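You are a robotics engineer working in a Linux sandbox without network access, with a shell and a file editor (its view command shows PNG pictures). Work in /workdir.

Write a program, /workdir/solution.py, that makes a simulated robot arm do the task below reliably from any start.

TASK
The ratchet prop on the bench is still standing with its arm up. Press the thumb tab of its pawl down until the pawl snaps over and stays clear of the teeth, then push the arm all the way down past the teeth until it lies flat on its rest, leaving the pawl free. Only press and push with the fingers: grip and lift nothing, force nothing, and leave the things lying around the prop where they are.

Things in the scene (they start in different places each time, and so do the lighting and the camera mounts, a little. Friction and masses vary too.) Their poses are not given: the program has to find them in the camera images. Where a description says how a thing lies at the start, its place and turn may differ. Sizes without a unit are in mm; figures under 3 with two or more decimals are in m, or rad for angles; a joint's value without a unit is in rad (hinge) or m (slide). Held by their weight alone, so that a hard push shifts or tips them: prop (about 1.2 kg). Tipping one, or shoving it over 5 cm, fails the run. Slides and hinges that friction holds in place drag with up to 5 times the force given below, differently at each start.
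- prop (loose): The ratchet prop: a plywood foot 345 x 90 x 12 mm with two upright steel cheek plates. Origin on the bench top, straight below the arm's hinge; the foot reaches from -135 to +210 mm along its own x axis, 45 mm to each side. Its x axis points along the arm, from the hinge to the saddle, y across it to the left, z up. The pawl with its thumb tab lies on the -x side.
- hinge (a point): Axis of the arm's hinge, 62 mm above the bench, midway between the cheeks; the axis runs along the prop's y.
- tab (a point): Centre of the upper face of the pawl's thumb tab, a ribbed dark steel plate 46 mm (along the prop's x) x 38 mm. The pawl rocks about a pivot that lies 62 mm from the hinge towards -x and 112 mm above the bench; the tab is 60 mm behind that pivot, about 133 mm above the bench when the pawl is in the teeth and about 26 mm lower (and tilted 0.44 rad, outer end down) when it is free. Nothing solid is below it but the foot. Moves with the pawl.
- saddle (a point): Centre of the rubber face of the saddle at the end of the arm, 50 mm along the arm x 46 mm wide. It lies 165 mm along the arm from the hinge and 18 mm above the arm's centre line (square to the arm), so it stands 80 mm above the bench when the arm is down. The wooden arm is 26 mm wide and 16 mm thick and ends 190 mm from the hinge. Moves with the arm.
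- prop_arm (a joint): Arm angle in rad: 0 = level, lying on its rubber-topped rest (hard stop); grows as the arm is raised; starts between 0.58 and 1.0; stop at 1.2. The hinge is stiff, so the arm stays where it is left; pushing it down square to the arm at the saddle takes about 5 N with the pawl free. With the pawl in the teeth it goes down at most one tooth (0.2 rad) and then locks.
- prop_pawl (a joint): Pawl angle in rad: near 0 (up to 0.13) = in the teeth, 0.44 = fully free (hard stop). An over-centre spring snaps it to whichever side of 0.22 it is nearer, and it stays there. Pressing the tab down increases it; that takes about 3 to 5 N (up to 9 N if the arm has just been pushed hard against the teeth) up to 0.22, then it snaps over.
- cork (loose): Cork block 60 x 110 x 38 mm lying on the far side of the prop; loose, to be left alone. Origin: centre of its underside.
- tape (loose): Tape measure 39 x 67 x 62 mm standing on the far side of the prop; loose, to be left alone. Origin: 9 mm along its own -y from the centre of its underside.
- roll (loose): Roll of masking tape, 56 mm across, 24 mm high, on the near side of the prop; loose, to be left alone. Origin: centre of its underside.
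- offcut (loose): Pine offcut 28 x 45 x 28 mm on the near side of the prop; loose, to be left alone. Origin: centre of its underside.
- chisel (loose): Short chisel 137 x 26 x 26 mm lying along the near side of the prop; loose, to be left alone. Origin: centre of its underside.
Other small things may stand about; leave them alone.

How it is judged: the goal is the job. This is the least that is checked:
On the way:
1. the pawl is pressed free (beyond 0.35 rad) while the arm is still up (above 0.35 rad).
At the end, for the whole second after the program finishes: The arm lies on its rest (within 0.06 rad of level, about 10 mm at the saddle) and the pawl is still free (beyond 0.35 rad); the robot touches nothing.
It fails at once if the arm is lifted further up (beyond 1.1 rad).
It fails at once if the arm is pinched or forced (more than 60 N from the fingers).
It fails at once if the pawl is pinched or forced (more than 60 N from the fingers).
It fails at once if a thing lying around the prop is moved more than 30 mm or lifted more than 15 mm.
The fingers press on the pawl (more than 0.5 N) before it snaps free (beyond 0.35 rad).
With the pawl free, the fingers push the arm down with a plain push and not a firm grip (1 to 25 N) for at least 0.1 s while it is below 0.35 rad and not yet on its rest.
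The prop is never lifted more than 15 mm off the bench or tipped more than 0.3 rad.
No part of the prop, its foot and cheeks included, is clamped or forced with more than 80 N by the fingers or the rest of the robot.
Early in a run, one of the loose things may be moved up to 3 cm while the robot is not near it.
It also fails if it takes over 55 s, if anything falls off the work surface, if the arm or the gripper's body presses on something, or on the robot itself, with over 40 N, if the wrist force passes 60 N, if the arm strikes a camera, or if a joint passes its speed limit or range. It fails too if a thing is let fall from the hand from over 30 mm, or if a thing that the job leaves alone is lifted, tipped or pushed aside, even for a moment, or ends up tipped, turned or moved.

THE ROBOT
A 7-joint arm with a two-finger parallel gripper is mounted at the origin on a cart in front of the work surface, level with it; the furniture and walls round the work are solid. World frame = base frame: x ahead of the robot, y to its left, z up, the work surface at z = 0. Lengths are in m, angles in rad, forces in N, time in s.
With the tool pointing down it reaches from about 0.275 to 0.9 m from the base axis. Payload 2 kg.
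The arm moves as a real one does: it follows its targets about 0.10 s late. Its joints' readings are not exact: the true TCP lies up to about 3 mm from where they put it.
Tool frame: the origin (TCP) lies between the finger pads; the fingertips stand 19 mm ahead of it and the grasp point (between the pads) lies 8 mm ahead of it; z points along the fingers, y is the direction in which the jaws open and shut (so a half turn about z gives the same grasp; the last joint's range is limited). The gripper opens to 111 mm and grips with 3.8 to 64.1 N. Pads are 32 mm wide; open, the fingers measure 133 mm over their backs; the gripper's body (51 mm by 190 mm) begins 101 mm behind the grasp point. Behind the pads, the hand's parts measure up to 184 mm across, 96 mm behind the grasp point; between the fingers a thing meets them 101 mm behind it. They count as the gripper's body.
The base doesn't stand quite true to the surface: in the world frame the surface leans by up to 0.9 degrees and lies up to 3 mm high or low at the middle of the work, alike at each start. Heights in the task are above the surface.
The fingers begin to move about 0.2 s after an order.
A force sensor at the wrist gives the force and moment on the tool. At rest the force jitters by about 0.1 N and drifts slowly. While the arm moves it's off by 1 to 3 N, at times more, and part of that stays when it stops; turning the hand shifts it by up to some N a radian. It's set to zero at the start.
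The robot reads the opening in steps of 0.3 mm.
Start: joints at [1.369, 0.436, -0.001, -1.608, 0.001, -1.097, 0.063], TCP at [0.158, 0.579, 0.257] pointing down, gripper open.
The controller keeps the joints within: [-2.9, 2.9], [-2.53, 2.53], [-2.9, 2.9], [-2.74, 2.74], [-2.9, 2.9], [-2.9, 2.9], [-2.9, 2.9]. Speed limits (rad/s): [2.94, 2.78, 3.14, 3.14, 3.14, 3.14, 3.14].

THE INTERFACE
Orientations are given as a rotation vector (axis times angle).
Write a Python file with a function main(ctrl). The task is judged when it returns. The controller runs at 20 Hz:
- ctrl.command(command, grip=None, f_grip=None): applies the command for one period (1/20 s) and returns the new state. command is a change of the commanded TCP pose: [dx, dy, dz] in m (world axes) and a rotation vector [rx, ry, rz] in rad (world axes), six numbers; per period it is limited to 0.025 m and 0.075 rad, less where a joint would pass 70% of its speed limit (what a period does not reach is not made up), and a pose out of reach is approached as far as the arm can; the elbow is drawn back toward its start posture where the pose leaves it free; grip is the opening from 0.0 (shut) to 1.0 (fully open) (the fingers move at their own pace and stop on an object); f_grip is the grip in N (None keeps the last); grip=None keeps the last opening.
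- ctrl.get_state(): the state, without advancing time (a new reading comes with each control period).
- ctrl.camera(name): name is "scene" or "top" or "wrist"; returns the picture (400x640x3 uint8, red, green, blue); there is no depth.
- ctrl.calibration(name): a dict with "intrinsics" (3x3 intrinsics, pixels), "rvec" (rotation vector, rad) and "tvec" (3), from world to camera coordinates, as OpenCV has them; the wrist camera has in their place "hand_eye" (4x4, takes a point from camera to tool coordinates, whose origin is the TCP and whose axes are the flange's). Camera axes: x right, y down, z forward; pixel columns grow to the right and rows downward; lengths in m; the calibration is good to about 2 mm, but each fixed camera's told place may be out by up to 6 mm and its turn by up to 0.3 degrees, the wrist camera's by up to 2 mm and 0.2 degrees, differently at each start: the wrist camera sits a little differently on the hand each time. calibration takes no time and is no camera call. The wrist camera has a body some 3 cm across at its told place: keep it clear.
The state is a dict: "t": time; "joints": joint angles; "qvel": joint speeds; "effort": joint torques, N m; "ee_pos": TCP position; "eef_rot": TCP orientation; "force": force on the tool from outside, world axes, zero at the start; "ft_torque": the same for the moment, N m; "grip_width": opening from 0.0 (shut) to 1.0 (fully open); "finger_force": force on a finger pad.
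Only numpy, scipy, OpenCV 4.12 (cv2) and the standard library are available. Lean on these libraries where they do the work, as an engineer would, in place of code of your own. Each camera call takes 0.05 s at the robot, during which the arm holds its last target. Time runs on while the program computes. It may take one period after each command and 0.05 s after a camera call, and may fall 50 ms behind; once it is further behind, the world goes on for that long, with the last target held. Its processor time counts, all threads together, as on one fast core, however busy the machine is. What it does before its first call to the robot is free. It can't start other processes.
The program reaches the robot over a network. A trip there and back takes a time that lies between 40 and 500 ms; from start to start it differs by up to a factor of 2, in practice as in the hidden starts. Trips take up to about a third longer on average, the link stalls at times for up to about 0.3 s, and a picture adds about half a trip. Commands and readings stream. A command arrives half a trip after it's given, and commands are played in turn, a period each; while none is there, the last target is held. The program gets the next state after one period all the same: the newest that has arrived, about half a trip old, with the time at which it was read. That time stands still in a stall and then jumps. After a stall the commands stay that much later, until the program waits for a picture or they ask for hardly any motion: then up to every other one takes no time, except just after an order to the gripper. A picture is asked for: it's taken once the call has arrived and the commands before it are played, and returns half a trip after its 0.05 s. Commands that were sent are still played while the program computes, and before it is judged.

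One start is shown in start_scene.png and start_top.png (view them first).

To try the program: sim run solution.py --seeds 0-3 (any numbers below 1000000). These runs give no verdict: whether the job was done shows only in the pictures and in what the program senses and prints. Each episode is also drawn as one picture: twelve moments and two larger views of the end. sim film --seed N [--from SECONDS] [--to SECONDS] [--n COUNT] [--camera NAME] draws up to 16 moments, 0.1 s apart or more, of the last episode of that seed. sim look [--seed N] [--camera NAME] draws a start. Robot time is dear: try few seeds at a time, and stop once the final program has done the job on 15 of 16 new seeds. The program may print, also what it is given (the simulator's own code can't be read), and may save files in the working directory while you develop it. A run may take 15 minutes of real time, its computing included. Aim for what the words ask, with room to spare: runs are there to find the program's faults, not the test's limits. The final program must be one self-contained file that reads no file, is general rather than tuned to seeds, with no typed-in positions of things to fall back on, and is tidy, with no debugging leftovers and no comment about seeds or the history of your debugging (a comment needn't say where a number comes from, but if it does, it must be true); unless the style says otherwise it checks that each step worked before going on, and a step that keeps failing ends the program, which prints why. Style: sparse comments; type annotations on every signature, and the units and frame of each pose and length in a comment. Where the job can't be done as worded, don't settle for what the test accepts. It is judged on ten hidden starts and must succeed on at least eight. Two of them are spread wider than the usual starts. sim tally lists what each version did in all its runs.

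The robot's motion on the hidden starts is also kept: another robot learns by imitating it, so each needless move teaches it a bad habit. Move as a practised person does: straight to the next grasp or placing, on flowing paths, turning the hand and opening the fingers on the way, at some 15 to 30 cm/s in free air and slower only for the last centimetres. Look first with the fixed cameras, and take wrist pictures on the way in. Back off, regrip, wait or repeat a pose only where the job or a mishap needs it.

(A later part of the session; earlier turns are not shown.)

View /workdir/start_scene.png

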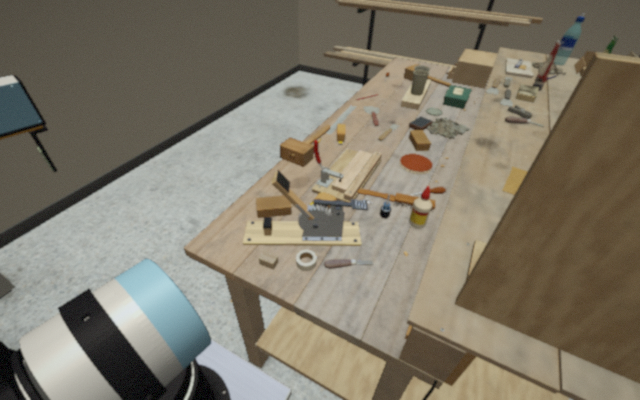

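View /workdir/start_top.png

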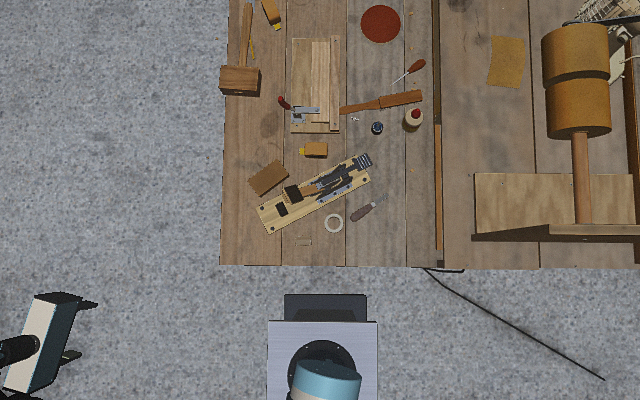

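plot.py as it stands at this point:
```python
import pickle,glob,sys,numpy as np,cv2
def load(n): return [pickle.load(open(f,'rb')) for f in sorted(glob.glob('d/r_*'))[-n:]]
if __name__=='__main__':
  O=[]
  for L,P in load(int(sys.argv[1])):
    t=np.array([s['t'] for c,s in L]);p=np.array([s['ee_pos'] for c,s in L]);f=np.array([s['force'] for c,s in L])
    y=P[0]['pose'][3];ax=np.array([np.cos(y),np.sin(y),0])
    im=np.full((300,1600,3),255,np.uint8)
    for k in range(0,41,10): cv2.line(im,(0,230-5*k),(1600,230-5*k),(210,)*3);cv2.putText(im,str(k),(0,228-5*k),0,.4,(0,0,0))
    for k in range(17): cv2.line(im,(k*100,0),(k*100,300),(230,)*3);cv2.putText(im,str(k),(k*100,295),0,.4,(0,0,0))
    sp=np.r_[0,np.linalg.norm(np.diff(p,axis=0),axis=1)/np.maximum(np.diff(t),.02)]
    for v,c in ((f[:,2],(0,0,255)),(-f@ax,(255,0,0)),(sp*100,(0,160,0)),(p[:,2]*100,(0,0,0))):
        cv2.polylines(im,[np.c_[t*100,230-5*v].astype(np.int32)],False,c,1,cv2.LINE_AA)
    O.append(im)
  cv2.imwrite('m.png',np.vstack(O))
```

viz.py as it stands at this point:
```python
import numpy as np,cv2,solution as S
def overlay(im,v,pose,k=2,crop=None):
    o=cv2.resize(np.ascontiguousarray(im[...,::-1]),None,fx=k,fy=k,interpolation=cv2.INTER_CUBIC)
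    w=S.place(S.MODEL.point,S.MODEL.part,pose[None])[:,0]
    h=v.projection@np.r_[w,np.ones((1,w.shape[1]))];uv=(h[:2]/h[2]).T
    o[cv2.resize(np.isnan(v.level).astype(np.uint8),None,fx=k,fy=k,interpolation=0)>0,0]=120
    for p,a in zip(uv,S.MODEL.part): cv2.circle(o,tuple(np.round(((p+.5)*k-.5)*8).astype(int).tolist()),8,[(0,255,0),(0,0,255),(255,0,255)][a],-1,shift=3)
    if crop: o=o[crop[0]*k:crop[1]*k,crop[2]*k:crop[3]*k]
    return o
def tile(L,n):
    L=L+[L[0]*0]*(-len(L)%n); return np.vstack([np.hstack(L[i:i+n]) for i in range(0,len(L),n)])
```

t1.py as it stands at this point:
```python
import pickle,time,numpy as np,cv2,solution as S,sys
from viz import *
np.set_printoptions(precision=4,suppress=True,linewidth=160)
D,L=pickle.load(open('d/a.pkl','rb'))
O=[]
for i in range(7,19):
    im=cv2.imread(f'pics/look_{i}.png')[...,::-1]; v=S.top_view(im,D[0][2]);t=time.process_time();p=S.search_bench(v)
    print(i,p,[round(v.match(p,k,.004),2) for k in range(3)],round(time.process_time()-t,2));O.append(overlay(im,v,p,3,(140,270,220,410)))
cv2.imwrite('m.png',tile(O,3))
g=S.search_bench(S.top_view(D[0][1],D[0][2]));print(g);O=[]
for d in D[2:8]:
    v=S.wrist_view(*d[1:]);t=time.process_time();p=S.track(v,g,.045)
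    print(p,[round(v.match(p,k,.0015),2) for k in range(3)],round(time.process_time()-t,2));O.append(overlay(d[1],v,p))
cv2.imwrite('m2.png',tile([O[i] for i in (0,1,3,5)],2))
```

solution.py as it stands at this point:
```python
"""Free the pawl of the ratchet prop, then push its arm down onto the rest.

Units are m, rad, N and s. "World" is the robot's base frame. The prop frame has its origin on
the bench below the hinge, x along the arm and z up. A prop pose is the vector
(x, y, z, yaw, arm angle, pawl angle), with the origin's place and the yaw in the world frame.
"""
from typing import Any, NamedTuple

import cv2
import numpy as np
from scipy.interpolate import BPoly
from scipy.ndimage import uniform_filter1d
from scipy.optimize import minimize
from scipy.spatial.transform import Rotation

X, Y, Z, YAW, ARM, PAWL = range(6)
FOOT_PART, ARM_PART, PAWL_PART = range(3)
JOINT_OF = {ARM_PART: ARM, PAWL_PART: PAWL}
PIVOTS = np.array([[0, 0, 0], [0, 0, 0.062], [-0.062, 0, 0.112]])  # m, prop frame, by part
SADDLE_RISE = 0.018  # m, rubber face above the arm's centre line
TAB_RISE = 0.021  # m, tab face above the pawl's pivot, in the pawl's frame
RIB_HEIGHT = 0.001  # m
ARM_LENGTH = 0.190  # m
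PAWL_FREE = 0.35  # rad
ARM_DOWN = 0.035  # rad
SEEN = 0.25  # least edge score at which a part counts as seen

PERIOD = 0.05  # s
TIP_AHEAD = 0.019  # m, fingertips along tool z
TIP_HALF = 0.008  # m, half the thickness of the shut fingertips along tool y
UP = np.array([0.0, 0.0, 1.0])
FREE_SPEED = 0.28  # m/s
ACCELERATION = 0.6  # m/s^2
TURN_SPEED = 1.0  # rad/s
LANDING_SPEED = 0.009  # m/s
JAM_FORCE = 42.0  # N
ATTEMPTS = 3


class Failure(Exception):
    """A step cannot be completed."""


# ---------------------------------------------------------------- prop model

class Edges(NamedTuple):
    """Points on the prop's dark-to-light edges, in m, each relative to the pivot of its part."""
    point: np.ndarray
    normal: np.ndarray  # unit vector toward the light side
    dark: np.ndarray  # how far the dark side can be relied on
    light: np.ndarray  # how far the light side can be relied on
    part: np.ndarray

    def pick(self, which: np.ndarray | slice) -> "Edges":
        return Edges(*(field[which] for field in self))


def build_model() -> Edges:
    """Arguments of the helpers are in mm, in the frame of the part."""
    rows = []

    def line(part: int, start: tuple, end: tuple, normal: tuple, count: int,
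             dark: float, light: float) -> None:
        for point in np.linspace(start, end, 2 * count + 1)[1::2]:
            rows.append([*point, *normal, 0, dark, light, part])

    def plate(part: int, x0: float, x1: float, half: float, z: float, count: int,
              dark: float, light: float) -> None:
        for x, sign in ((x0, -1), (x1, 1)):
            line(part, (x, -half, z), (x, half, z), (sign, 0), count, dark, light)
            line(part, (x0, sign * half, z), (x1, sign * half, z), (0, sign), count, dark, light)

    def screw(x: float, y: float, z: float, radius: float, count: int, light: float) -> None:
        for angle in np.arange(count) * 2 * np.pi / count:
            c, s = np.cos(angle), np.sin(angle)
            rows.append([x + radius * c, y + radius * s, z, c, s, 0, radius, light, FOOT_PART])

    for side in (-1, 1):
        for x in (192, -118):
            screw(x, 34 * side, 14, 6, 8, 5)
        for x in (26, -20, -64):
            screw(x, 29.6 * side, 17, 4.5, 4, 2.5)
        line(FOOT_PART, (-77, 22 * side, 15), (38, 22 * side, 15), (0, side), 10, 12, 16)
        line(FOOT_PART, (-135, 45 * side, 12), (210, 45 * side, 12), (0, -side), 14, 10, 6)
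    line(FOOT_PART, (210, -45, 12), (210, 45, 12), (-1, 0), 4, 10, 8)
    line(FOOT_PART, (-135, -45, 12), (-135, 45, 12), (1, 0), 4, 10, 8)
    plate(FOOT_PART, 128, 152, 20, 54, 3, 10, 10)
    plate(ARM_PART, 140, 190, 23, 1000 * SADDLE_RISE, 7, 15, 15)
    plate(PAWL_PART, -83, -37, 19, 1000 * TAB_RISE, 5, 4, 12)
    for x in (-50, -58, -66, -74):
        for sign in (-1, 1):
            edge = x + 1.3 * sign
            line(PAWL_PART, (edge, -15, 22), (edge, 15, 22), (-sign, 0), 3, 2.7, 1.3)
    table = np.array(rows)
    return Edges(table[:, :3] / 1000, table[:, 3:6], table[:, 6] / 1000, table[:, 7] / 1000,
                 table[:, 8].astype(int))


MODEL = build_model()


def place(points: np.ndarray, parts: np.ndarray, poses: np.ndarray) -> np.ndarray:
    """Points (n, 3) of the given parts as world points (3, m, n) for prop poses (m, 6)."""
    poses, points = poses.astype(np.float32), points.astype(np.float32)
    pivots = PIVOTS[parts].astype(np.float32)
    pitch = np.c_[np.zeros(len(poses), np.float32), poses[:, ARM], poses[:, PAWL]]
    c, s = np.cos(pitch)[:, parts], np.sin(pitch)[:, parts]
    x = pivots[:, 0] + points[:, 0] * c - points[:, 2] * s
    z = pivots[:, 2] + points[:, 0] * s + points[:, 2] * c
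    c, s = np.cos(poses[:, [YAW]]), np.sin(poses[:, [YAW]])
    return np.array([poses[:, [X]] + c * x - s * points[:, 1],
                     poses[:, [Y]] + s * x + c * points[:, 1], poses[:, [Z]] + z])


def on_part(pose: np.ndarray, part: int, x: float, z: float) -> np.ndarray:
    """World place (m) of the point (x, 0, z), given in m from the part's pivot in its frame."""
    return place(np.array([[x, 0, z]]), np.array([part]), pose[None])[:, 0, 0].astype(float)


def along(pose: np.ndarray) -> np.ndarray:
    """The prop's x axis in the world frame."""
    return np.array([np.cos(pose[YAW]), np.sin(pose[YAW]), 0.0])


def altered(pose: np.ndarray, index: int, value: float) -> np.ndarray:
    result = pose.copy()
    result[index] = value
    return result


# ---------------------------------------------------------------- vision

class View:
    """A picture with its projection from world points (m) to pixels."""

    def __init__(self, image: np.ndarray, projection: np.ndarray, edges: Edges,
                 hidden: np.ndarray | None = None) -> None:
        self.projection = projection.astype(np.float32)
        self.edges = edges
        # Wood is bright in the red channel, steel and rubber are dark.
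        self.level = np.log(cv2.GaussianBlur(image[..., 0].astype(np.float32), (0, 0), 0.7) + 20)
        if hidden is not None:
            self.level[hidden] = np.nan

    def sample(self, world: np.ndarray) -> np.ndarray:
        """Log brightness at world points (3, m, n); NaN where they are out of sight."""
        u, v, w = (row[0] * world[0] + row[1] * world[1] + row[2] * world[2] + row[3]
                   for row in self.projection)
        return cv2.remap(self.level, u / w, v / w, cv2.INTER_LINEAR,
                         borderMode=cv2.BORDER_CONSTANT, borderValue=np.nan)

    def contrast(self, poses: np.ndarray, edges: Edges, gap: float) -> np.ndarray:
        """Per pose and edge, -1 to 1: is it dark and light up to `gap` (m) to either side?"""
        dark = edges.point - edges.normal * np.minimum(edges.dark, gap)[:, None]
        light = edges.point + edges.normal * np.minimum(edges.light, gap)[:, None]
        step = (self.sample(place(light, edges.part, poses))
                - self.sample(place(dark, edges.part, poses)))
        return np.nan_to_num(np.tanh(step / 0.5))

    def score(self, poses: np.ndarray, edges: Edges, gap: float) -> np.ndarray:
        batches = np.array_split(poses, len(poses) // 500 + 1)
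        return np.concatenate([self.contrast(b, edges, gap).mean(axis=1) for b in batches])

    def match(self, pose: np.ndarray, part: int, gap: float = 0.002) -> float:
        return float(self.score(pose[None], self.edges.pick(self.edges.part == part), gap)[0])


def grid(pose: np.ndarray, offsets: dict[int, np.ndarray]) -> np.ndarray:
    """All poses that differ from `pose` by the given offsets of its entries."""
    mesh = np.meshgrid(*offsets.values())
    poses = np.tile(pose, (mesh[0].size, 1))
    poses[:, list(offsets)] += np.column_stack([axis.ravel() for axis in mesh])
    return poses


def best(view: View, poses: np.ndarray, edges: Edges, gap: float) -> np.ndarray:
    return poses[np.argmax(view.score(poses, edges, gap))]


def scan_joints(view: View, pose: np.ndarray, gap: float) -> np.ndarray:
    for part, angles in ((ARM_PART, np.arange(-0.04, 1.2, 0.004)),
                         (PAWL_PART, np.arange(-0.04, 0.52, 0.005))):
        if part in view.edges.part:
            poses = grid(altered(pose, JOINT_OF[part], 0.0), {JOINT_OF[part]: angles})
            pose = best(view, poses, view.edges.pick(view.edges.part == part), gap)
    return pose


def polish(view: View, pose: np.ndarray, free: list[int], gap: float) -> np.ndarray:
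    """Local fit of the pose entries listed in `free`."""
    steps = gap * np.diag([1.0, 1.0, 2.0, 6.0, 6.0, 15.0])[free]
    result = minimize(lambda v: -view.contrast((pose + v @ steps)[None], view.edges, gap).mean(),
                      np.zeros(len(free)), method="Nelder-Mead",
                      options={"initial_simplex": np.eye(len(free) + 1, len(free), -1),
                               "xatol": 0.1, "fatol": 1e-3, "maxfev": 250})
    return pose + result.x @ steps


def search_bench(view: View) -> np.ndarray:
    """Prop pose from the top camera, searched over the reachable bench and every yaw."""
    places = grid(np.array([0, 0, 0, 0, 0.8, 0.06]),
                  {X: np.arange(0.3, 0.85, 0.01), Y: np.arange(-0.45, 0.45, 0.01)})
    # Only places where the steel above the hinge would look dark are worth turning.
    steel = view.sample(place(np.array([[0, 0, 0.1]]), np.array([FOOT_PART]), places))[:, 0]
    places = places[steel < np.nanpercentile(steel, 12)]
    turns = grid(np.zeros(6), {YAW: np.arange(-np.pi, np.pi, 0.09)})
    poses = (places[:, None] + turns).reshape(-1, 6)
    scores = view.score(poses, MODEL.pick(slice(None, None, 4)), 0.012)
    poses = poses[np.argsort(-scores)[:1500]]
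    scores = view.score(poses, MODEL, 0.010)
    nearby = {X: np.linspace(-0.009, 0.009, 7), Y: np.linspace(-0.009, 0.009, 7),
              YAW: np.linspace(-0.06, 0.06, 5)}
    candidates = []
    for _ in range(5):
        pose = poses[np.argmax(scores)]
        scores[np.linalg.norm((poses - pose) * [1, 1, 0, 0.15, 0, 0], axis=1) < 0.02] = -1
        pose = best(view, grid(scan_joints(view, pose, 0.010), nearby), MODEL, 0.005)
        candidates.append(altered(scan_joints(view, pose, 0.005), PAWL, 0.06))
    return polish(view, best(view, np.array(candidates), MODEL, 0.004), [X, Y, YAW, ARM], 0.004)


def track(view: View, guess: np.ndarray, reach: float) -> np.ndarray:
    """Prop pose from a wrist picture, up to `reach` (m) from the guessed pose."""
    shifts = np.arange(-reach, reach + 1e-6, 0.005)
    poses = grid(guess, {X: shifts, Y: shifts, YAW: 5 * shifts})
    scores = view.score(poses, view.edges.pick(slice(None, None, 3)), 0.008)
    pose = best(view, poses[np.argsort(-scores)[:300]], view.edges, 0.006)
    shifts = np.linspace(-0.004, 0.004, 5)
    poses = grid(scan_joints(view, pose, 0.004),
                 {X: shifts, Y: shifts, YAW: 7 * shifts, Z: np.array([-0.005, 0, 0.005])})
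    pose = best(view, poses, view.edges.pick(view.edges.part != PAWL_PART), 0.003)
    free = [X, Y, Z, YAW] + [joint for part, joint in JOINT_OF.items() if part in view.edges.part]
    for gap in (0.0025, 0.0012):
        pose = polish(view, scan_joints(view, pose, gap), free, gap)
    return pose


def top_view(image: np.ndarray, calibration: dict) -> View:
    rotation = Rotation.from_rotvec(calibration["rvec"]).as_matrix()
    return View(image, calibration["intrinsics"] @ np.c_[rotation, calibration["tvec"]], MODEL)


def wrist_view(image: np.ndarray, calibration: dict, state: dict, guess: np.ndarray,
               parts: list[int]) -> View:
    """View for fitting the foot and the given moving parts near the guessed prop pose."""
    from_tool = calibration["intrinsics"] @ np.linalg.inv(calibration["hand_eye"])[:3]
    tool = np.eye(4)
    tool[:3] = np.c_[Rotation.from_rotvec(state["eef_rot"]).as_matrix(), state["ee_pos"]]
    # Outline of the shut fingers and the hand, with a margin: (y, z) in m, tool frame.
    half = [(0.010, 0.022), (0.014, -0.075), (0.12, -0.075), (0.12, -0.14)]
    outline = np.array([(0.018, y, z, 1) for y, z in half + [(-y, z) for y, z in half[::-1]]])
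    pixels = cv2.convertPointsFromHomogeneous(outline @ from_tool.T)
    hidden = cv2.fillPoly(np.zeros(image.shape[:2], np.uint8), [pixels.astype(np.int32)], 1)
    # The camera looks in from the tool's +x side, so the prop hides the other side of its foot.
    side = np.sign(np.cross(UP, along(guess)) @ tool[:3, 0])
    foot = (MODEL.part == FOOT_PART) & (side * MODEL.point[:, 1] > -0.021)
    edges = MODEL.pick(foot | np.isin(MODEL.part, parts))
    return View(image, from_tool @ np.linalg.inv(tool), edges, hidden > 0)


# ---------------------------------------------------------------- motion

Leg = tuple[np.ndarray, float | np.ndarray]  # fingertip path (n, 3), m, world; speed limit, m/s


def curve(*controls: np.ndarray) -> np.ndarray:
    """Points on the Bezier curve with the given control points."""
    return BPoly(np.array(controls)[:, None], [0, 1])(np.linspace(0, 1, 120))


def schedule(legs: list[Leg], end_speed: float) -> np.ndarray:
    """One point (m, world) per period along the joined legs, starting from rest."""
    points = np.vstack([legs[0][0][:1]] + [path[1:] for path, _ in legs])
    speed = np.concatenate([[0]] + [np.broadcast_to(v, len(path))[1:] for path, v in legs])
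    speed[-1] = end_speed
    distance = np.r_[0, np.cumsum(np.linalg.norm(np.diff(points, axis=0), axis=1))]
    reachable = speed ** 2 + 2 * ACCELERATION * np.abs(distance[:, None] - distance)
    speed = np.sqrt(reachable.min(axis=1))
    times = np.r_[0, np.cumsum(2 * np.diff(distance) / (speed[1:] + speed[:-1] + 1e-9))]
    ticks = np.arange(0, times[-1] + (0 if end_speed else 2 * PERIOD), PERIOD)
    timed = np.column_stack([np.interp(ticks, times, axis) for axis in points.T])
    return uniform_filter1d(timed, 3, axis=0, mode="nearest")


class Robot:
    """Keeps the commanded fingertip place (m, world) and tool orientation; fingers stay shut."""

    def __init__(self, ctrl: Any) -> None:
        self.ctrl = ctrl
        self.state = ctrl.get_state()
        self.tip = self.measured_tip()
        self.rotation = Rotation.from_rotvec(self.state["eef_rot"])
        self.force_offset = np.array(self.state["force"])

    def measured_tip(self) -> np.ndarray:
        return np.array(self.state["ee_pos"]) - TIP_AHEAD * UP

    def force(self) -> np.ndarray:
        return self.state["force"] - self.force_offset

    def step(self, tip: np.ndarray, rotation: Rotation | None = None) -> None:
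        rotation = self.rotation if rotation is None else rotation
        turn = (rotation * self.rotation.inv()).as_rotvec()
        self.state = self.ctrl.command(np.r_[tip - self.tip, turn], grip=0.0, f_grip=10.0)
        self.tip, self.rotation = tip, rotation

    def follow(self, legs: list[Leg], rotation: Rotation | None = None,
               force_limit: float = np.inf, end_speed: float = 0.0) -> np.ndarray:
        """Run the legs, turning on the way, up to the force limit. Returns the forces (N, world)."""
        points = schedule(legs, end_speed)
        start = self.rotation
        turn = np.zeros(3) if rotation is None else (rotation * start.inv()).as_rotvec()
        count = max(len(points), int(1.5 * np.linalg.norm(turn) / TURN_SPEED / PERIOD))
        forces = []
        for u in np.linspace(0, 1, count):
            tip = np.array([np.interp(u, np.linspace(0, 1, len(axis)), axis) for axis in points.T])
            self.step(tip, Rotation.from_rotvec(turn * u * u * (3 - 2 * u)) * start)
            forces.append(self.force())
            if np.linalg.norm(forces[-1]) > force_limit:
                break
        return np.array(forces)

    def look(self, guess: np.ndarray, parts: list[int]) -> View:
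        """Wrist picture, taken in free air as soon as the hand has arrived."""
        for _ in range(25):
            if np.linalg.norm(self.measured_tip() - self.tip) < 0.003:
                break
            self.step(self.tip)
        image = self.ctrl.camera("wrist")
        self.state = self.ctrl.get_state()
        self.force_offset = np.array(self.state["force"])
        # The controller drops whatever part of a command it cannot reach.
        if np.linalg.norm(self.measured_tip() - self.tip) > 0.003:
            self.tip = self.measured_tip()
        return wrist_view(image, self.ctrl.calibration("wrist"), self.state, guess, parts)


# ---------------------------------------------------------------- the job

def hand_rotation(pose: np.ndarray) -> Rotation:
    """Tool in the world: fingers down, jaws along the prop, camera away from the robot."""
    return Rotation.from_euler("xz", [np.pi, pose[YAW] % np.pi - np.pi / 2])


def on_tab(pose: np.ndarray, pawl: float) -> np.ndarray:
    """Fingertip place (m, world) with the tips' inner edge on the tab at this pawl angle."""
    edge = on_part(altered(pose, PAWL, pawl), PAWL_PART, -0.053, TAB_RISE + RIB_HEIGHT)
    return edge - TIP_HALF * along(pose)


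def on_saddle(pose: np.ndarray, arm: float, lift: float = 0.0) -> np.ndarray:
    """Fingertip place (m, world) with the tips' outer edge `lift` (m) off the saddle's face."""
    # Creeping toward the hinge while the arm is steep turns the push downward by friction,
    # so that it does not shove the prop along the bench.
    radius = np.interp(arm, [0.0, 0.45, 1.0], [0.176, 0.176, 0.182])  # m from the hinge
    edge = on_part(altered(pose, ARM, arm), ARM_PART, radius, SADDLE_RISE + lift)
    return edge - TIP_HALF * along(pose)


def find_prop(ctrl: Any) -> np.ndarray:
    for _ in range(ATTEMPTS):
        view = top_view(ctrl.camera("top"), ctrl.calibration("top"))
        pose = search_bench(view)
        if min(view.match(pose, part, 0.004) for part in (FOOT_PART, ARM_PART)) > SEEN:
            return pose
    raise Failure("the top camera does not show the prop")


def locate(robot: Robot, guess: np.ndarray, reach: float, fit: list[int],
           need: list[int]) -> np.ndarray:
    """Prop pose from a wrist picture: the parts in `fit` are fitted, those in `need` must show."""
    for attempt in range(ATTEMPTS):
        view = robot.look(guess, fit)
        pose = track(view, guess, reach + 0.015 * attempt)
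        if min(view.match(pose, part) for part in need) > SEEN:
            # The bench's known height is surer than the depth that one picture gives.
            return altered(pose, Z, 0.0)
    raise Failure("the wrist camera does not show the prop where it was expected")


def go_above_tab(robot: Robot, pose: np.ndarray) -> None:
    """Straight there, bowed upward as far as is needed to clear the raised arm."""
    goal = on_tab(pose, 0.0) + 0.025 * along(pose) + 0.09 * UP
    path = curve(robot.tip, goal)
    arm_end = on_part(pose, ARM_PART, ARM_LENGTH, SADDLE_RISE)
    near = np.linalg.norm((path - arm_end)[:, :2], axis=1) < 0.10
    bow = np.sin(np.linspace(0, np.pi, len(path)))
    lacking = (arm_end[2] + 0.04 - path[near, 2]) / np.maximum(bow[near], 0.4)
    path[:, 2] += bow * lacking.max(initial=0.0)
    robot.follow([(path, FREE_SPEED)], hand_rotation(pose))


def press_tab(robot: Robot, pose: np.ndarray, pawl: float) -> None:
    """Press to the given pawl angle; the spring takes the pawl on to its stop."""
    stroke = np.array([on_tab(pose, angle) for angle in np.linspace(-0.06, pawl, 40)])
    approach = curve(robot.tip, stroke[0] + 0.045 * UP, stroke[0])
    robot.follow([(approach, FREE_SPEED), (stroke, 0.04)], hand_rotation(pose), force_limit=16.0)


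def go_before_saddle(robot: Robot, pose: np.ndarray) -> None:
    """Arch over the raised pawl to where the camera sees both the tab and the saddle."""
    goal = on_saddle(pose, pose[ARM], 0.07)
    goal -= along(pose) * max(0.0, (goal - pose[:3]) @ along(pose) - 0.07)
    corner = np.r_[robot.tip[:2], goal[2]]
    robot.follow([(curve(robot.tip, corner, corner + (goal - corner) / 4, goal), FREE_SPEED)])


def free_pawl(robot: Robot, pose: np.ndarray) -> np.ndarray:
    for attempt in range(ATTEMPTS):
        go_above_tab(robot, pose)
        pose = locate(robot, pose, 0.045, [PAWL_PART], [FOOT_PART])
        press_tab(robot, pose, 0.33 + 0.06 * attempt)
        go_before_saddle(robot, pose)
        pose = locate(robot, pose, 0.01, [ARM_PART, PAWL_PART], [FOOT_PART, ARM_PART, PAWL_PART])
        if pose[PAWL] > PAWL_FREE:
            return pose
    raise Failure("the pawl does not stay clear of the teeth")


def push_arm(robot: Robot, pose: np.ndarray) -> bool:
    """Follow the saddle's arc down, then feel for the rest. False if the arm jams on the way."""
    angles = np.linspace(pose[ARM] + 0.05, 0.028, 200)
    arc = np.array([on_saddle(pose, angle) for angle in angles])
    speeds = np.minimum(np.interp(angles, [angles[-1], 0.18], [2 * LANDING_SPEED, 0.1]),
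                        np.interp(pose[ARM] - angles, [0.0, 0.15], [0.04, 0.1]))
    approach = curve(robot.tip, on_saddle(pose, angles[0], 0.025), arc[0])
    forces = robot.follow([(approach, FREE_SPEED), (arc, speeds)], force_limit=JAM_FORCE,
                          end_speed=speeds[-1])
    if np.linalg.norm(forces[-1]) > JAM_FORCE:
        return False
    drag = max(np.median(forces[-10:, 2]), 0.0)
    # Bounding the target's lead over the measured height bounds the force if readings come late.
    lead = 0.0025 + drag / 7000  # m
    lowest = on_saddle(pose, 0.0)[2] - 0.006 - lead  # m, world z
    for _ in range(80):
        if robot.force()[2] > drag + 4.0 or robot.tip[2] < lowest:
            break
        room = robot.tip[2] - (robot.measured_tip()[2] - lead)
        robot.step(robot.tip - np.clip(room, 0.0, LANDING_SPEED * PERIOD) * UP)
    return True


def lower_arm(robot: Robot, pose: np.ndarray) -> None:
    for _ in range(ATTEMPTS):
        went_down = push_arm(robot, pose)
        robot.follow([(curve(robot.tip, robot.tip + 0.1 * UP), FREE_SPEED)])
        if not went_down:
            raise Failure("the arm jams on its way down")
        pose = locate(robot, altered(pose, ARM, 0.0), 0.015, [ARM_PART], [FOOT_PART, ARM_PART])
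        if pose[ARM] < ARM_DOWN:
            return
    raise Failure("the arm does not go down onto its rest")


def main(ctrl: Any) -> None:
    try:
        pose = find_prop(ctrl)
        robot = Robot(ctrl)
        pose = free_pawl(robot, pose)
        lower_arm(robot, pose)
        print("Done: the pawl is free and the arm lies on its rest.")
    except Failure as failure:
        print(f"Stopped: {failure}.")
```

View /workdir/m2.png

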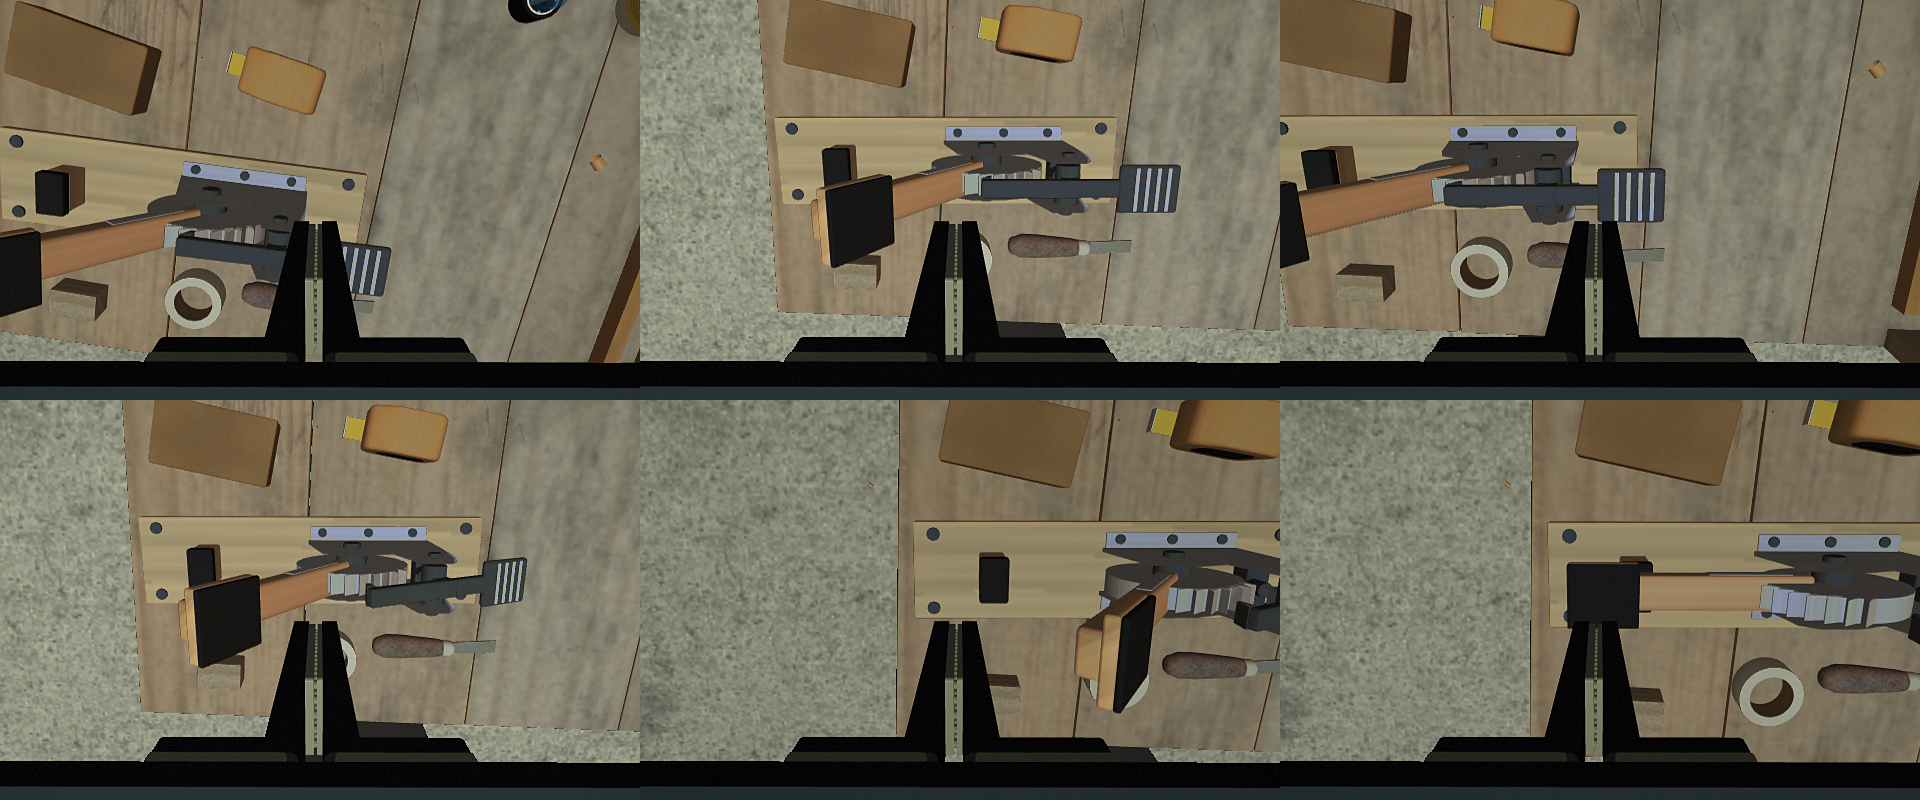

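```bash
cd /workdir; cat > t5.py <<'E'
from plot import *
import solution as S
np.set_printoptions(precision=2,suppress=True,linewidth=170)
for L,P in load(9):
    out=[]
    for p in P[1:3]:
        v=S.wrist_view(p['im'],p['cal'],p['st'],p['pose'],[]);f=S.polish(v,p['pose'],[0,1,2,3],.0012);f=S.polish(v,f,[0,1,2,3],.0012)
        sf=v.match(f,0,.0012)
        e=S.MODEL.pick(S.MODEL.part==2);d=np.arange(-.005,.0051,.00025)
        G=S.grid(S.altered(f,5,0),{0:d,1:d,5:np.arange(-.1,.55,.02)});sc=v.score(G,e,.0012);b=G[sc.argmax()];a=S.along(f)
        out.append('z %.1f foot %.2f | dx %.1f dy %.1f pawl %.2f sc %.2f'%(f[2]*1e3,sf,(b-f)[:3]@a*1e3,(b-f)[:3]@np.cross(S.UP,a)*1e3,b[5],sc.max()))
    print('yaw %.2f'%f[3],'  ||  '.join(out))
E
python3 t5.py
```

```text
yaw 1.10 z -0.4 foot 0.64 | dx 0.8 dy -1.6 pawl 0.10 sc 0.74  ||  z -2.8 foot 0.69 | dx -0.4 dy -0.2 pawl 0.46 sc 0.69
yaw 1.30 z -2.8 foot 0.66 | dx 0.6 dy -1.4 pawl 0.04 sc 0.76  ||  z -3.2 foot 0.73 | dx 1.0 dy 0.0 pawl 0.44 sc 0.70
yaw 1.81 z -1.6 foot 0.54 | dx 0.7 dy -0.4 pawl 0.08 sc 0.69  ||  z -2.8 foot 0.60 | dx -0.2 dy 0.1 pawl 0.46 sc 0.53
yaw 1.90 z -2.1 foot 0.64 | dx 1.2 dy -0.4 pawl 0.00 sc 0.79  ||  z -4.2 foot 0.69 | dx 1.0 dy -0.1 pawl 0.44 sc 0.63
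yaw 1.76 z -1.4 foot 0.63 | dx 0.8 dy -0.9 pawl 0.00 sc 0.83  ||  z -3.4 foot 0.73 | dx 0.8 dy 0.1 pawl 0.44 sc 0.69
yaw 1.57 z -7.2 foot 0.55 | dx -1.5 dy -1.5 pawl -0.02 sc 0.73  ||  z -2.3 foot 0.68 | dx -0.7 dy 0.0 pawl 0.46 sc 0.66
yaw 1.34 z 0.2 foot 0.60 | dx 0.6 dy -1.4 pawl 0.02 sc 0.76  ||  z -0.7 foot 0.63 | dx 0.3 dy -0.2 pawl 0.46 sc 0.71
yaw 1.03 z -1.3 foot 0.49 | dx 1.4 dy -0.9 pawl 0.08 sc 0.87  ||  z -2.0 foot 0.71 | dx 2.2 dy -1.3 pawl 0.06 sc 0.73
yaw 1.60 z -0.4 foot 0.74 | dx 1.3 dy 0.2 pawl 0.04 sc 0.48  ||  z -2.6 foot 0.68 | dx 1.7 dy -1.1 pawl -0.02 sc 0.84
```

```bash
cd /workdir; python3 - <<'E'
s=open('solution.py').read()
def rep(a,b):
    global s
    assert s.count(a)==1,a
    s=s.replace(a,b)
rep("JOINT_OF = {ARM_PART: ARM, PAWL_PART: PAWL}\n","")
rep('''        return float(self.score(pose[None], self.edges.pick(self.edges.part == part), gap)[0])
''','''        edges = self.edges.pick(self.edges.part == part)
        return float(self.score(grid(pose, SLACK), edges, gap).max())
''')
rep("SEEN = ","SLACK = dict.fromkeys((X, Y), np.linspace(-0.002, 0.002, 5))  # m, world; misfit between parts\nSEEN = ")
i=s.index("def scan_joints");j=s.index("def polish")
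s=s[:i]+'''def scan_arm(view: View, pose: np.ndarray, gap: float) -> np.ndarray:
    if ARM_PART not in view.edges.part:
        return pose
    poses = grid(altered(pose, ARM, 0.0), {ARM: np.arange(-0.04, 1.2, 0.004)})
    return best(view, poses, view.edges.pick(view.edges.part == ARM_PART), gap)


def scan_pawl(view: View, pose: np.ndarray) -> np.ndarray:
    if PAWL_PART not in view.edges.part:
        return pose
    poses = grid(altered(pose, PAWL, 0.0), {PAWL: np.arange(-0.04, 0.52, 0.01), **SLACK})
    found = best(view, poses, view.edges.pick(view.edges.part == PAWL_PART), 0.0015)
    return altered(pose, PAWL, found[PAWL])


'''+s[j:]
rep("def polish(view: View, pose: np.ndarray, free: list[int], gap: float) -> np.ndarray:","def polish(view: View, pose: np.ndarray, edges: Edges, free: list[int], gap: float) -> np.ndarray:")
rep("[None], view.edges, gap).mean()","[None], edges, gap).mean()")
rep("grid(scan_joints(view, pose, 0.010), nearby)","grid(scan_arm(view, pose, 0.010), nearby)")
rep("candidates.append(altered(scan_joints(view, pose, 0.005), PAWL, 0.06))","candidates.append(scan_arm(view, pose, 0.005))")
rep("    return polish(view, best(view, np.array(candidates), MODEL, 0.004), [X, Y, YAW, ARM], 0.004)","    pose = best(view, np.array(candidates), MODEL, 0.004)\n    return polish(view, pose, MODEL, [X, Y, YAW, ARM], 0.004)")
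i=s.index("    poses = grid(scan_joints(view, pose, 0.004)");j=s.index("def top_view")
s=s[:i]+'''    poses = grid(scan_arm(view, pose, 0.004),
                 {X: shifts, Y: shifts, YAW: 7 * shifts, Z: np.array([-0.005, 0, 0.005])})
    body = view.edges.pick(view.edges.part != PAWL_PART)
    pose = best(view, poses, body, 0.003)
    free = [X, Y, Z, YAW, ARM] if ARM_PART in body.part else [X, Y, Z, YAW]
    for gap in (0.0025, 0.0012):
        pose = polish(view, scan_arm(view, pose, gap), body, free, gap)
    return scan_pawl(view, pose)


'''+s[j:]
rep('''        pose = locate(robot, pose, 0.01, [ARM_PART, PAWL_PART], [FOOT_PART, ARM_PART, PAWL_PART])
''','''        pose = locate(robot, altered(pose, PAWL, PAWL_STOP), 0.01, [ARM_PART, PAWL_PART],
                      [FOOT_PART, ARM_PART, PAWL_PART])
''')
rep("PAWL_FREE = 0.35  # rad\n","PAWL_FREE = 0.35  # rad\nPAWL_STOP = 0.44  # rad\n")
open('solution.py','w').write(s)
E
cat > t2.py <<'E'
from plot import *
import solution as S,time
np.set_printoptions(precision=4,suppress=True,linewidth=170)
rng=np.random.default_rng(0)
for L,P in load(int(sys.argv[1])):
    for p in P[1:]:
        r=p['reach']; r=.045 if r==.04 else r
        last=p is P[-1] or r==.015
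        fit=[2] if r>.03 else [1] if last else [1,2]
        E=[];M=[];t=time.process_time()
        for k in range(12):
            g=p['pose'].copy();g[:2]+=rng.uniform(-r,r,2);g[3]+=rng.uniform(-4*r,4*r);g[2]=0
            if r>.04: g[5]=.06
            if fit==[1,2]: g[5]=.44;g[4]+=rng.uniform(-.04,.04)
            v=S.wrist_view(p['im'],p['cal'],p['st'],g,fit);E.append(S.track(v,g,r));M.append([v.match(E[-1],k) for k in [0]+fit])
        E=np.array(E);print(fit,np.abs(E-p['pose']).max(0)[:5],'pawl %.2f-%.2f'%(E[:,5].min(),E[:,5].max()),np.min(M,0).round(2),round((time.process_time()-t)/12,3))
E
python3 t2.py 9
for s in $(seq 100 139); do sim look --seed $s --camera top >/dev/null; done
cat > t1.py <<'E'
import pickle,time,numpy as np,cv2,solution as S,glob
from viz import *
np.set_printoptions(precision=3,suppress=True,linewidth=160)
D,L=pickle.load(open('d/a.pkl','rb'));O=[]
for i in range(20,60):
    im=cv2.imread(f'pics/look_{i}.png')[...,::-1]; v=S.top_view(im,D[0][2]);p=S.search_bench(v)
    print(i,p,[round(v.match(p,k,.004),2) for k in range(3)]);O.append(overlay(im,v,p,2,(130,280,210,420)))
cv2.imwrite('m.png',tile(O,5))
E
python3 t1.py
```

View /workdir/m.png

```text
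[2] [0.0002 0.0008 0.002  0.001  0.    ] pawl 0.05-0.10 [0.64 0.74] 0.037
[1, 2] [0.0002 0.0003 0.0013 0.0011 0.003 ] pawl 0.45-0.47 [0.74 0.98 0.74] 0.034
[1] [0.0002 0.0003 0.0005 0.0015 0.0139] pawl 0.52-0.52 [0.55 0.76] 0.034
[2] [0.0002 0.0007 0.0013 0.0025 0.    ] pawl -0.02-0.03 [0.66 0.76] 0.039
[1, 2] [0.     0.0002 0.0008 0.0009 0.0033] pawl 0.44-0.45 [0.77 0.99 0.74] 0.036
[1] [0.     0.0001 0.0003 0.0006 0.0118] pawl 0.57-0.57 [0.57 0.77] 0.033
[2] [0.0002 0.0006 0.0004 0.0014 0.    ] pawl 0.07-0.12 [0.55 0.68] 0.037
[1, 2] [0.0001 0.0002 0.0004 0.0002 0.0042] pawl 0.46-0.46 [0.63 0.96 0.59] 0.038
[1] [0.0001 0.0002 0.0002 0.0006 0.011 ] pawl 0.52-0.52 [0.45 0.72] 0.041
[2] [0.0001 0.0005 0.0013 0.001  0.    ] pawl 0.00-0.01 [0.63 0.77] 0.037
[1, 2] [0.0001 0.0002 0.0007 0.0006 0.003 ] pawl 0.44-0.46 [0.71 0.96 0.69] 0.036
[1] [0.0001 0.0002 0.0005 0.0007 0.0121] pawl 0.46-0.46 [0.53 0.72] 0.039
[2] [0.0001 0.0006 0.0017 0.0023 0.    ] pawl -0.01-0.00 [0.62 0.83] 0.039
[1, 2] [0.0096 0.0052 0.0079 0.0581 0.0399] pawl 0.44-0.47 [0.11 0.91 0.37] 0.038
[1] [0.0001 0.0011 0.0021 0.0016 0.0223] pawl 0.45-0.45 [0.56 0.76] 0.041
[2] [0.0005 0.0002 0.0049 0.0011 0.    ] pawl 0.02-0.06 [0.52 0.72] 0.038
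[1, 2] [0.     0.0001 0.0007 0.0008 0.0052] pawl 0.45-0.46 [0.68 0.97 0.7 ] 0.043
[1] [0.0001 0.0001 0.0006 0.0019 0.0245] pawl 0.45-0.45 [0.52 0.73] 0.04
[2] [0.0002 0.0007 0.001  0.0013 0.    ] pawl -0.04-0.02 [0.59 0.76] 0.038
[1, 2] [0.0002 0.0006 0.001  0.0006 0.0065] pawl 0.45-0.47 [0.66 0.99 0.72] 0.033
[1] [0.0003 0.0006 0.0014 0.0011 0.0278] pawl 0.47-0.47 [0.51 0.75] 0.037
[2] [0.0003 0.0004 0.0058 0.0011 0.    ] pawl 0.07-0.10 [0.51 0.87] 0.04
[1, 2] [0.0001 0.0001 0.0005 0.0005 0.0023] pawl 0.07-0.08 [0.74 0.97 0.8 ] 0.034
[2] [0.0003 0.0006 0.0032 0.0026 0.    ] pawl 0.08-0.09 [0.63 0.81] 0.036
[1, 2] [0.0001 0.0001 0.0004 0.0011 0.002 ] pawl 0.44-0.46 [0.74 0.97 0.72] 0.035
[1] [0.0001 0.0001 0.0006 0.002  0.0233] pawl 0.45-0.45 [0.55 0.78] 0.044
[1] [0.0004 0.0003 0.0009 0.004  0.0197] pawl 0.45-0.45 [0.55 0.77] 0.052
[2] [0.0017 0.0007 0.0074 0.0015 0.    ] pawl -0.04-0.11 [0.72 0.46] 0.047
[1, 2] [0.0004 0.0009 0.0026 0.0013 0.0045] pawl -0.03-0.00 [0.69 0.97 0.84] 0.049
[2] [0.0001 0.0003 0.0005 0.001  0.    ] pawl -0.03-0.01 [0.61 0.84] 0.048
[1, 2] [0.0002 0.0002 0.0013 0.0007 0.0017] pawl 0.45-0.46 [0.69 0.97 0.74] 0.042
[1] [0.0002 0.0005 0.0012 0.0007 0.0023] pawl 0.46-0.46 [0.68 0.71] 0.041
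[1] [0.0001 0.0002 0.0004 0.0005 0.0247] pawl 0.46-0.46 [0.53 0.73] 0.057
20 [0.488 0.094 0.    1.702 0.903 0.06 ] [0.52, 0.94, 0.54]
21 [ 0.491 -0.004  0.     1.518  1.02   0.06 ] [0.54, 0.99, 0.61]
22 [0.529 0.008 0.    1.826 0.826 0.06 ] [0.58, 0.95, 0.27]
23 [ 0.524 -0.049  0.     1.492  0.954  0.06 ] [0.58, 0.99, 0.67]
24 [ 0.562 -0.005  0.     1.563  0.7    0.06 ] [0.53, 0.92, 0.65]
25 [0.498 0.004 0.    1.537 0.784 0.06 ] [0.53, 0.92, 0.61]
26 [0.5   0.133 0.    1.213 0.74  0.06 ] [0.61, 0.98, 0.66]
27 [ 0.473 -0.087  0.     1.705  0.803  0.06 ] [0.59, 0.99, 0.68]
28 [ 0.558 -0.01   0.     1.675  0.668  0.06 ] [0.54, 0.89, 0.63]
29 [ 0.532 -0.05   0.     1.588  0.843  0.06 ] [0.63, 0.99, 0.7]
30 [ 0.476 -0.037  0.     1.177  0.869  0.06 ] [0.6, 0.99, 0.65]
31 [0.481 0.042 0.    1.635 0.887 0.06 ] [0.63, 0.99, 0.64]
32 [0.503 0.07  0.    1.308 0.59  0.06 ] [0.59, 0.99, 0.32]
33 [0.522 0.009 0.    1.432 0.835 0.06 ] [0.5, 0.9, 0.54]
34 [ 0.549 -0.065  0.     1.822  0.844  0.06 ] [0.6, 0.98, 0.61]
35 [0.525 0.061 0.    1.645 0.634 0.06 ] [0.41, 0.88, 0.62]
36 [0.494 0.008 0.    1.692 0.818 0.06 ] [0.51, 0.97, 0.56]
37 [ 0.542 -0.053  0.     1.597  0.576  0.06 ] [0.53, 0.9, 0.32]
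38 [0.576 0.077 0.    1.312 0.86  0.06 ] [0.51, 0.9, 0.61]
39 [0.541 0.086 0.    1.908 0.875 0.06 ] [0.52, 0.99, 0.65]
40 [ 0.496 -0.051  0.     1.421  0.857  0.06 ] [0.61, 0.98, 0.64]
41 [0.498 0.038 0.    1.547 0.894 0.06 ] [0.49, 0.96, 0.5]
42 [0.561 0.072 0.    1.567 0.771 0.06 ] [0.47, 0.84, 0.56]
43 [0.564 0.076 0.    1.247 0.981 0.06 ] [0.56, 0.99, 0.68]
44 [ 0.464 -0.081  0.     1.544  0.819  0.06 ] [0.59, 0.99, 0.35]
45 [ 0.501 -0.06   0.     1.586  0.81   0.06 ] [0.58, 0.94, 0.19]
46 [0.54  0.15  0.    1.308 0.881 0.06 ] [0.61, 0.9, 0.64]
47 [ 0.515 -0.091  0.     1.486  0.731  0.06 ] [0.59, 0.94, 0.58]
48 [0.525 0.089 0.    1.468 0.971 0.06 ] [0.64, 0.99, 0.64]
49 [ 0.524 -0.086  0.     1.695  0.925  0.06 ] [0.63, 0.98, 0.63]
50 [ 0.526 -0.096  0.     1.691  0.922  0.06 ] [0.66, 0.98, 0.59]
51 [ 0.501 -0.033  0.     1.446  0.896  0.06 ] [0.57, 0.99, 0.59]
52 [0.526 0.078 0.    1.235 0.816 0.06 ] [0.59, 0.9, 0.64]
53 [0.529 0.109 0.    1.657 0.929 0.06 ] [0.53, 0.95, 0.59]
54 [ 0.5   -0.125  0.     1.636  0.89   0.06 ] [0.56, 0.94, 0.65]
55 [0.546 0.063 0.    2.158 0.724 0.06 ] [0.44, 0.91, 0.54]
56 [0.522 0.001 0.    1.531 0.949 0.06 ] [0.48, 0.95, 0.56]
57 [0.535 0.042 0.    1.31  0.996 0.06 ] [0.64, 0.99, 0.69]
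58 [ 0.513 -0.065  0.     1.753  0.971  0.06 ] [0.57, 0.93, 0.58]
59 [ 0.466 -0.056  0.     1.41   0.631  0.06 ] [0.48, 0.97, 0.61]
```

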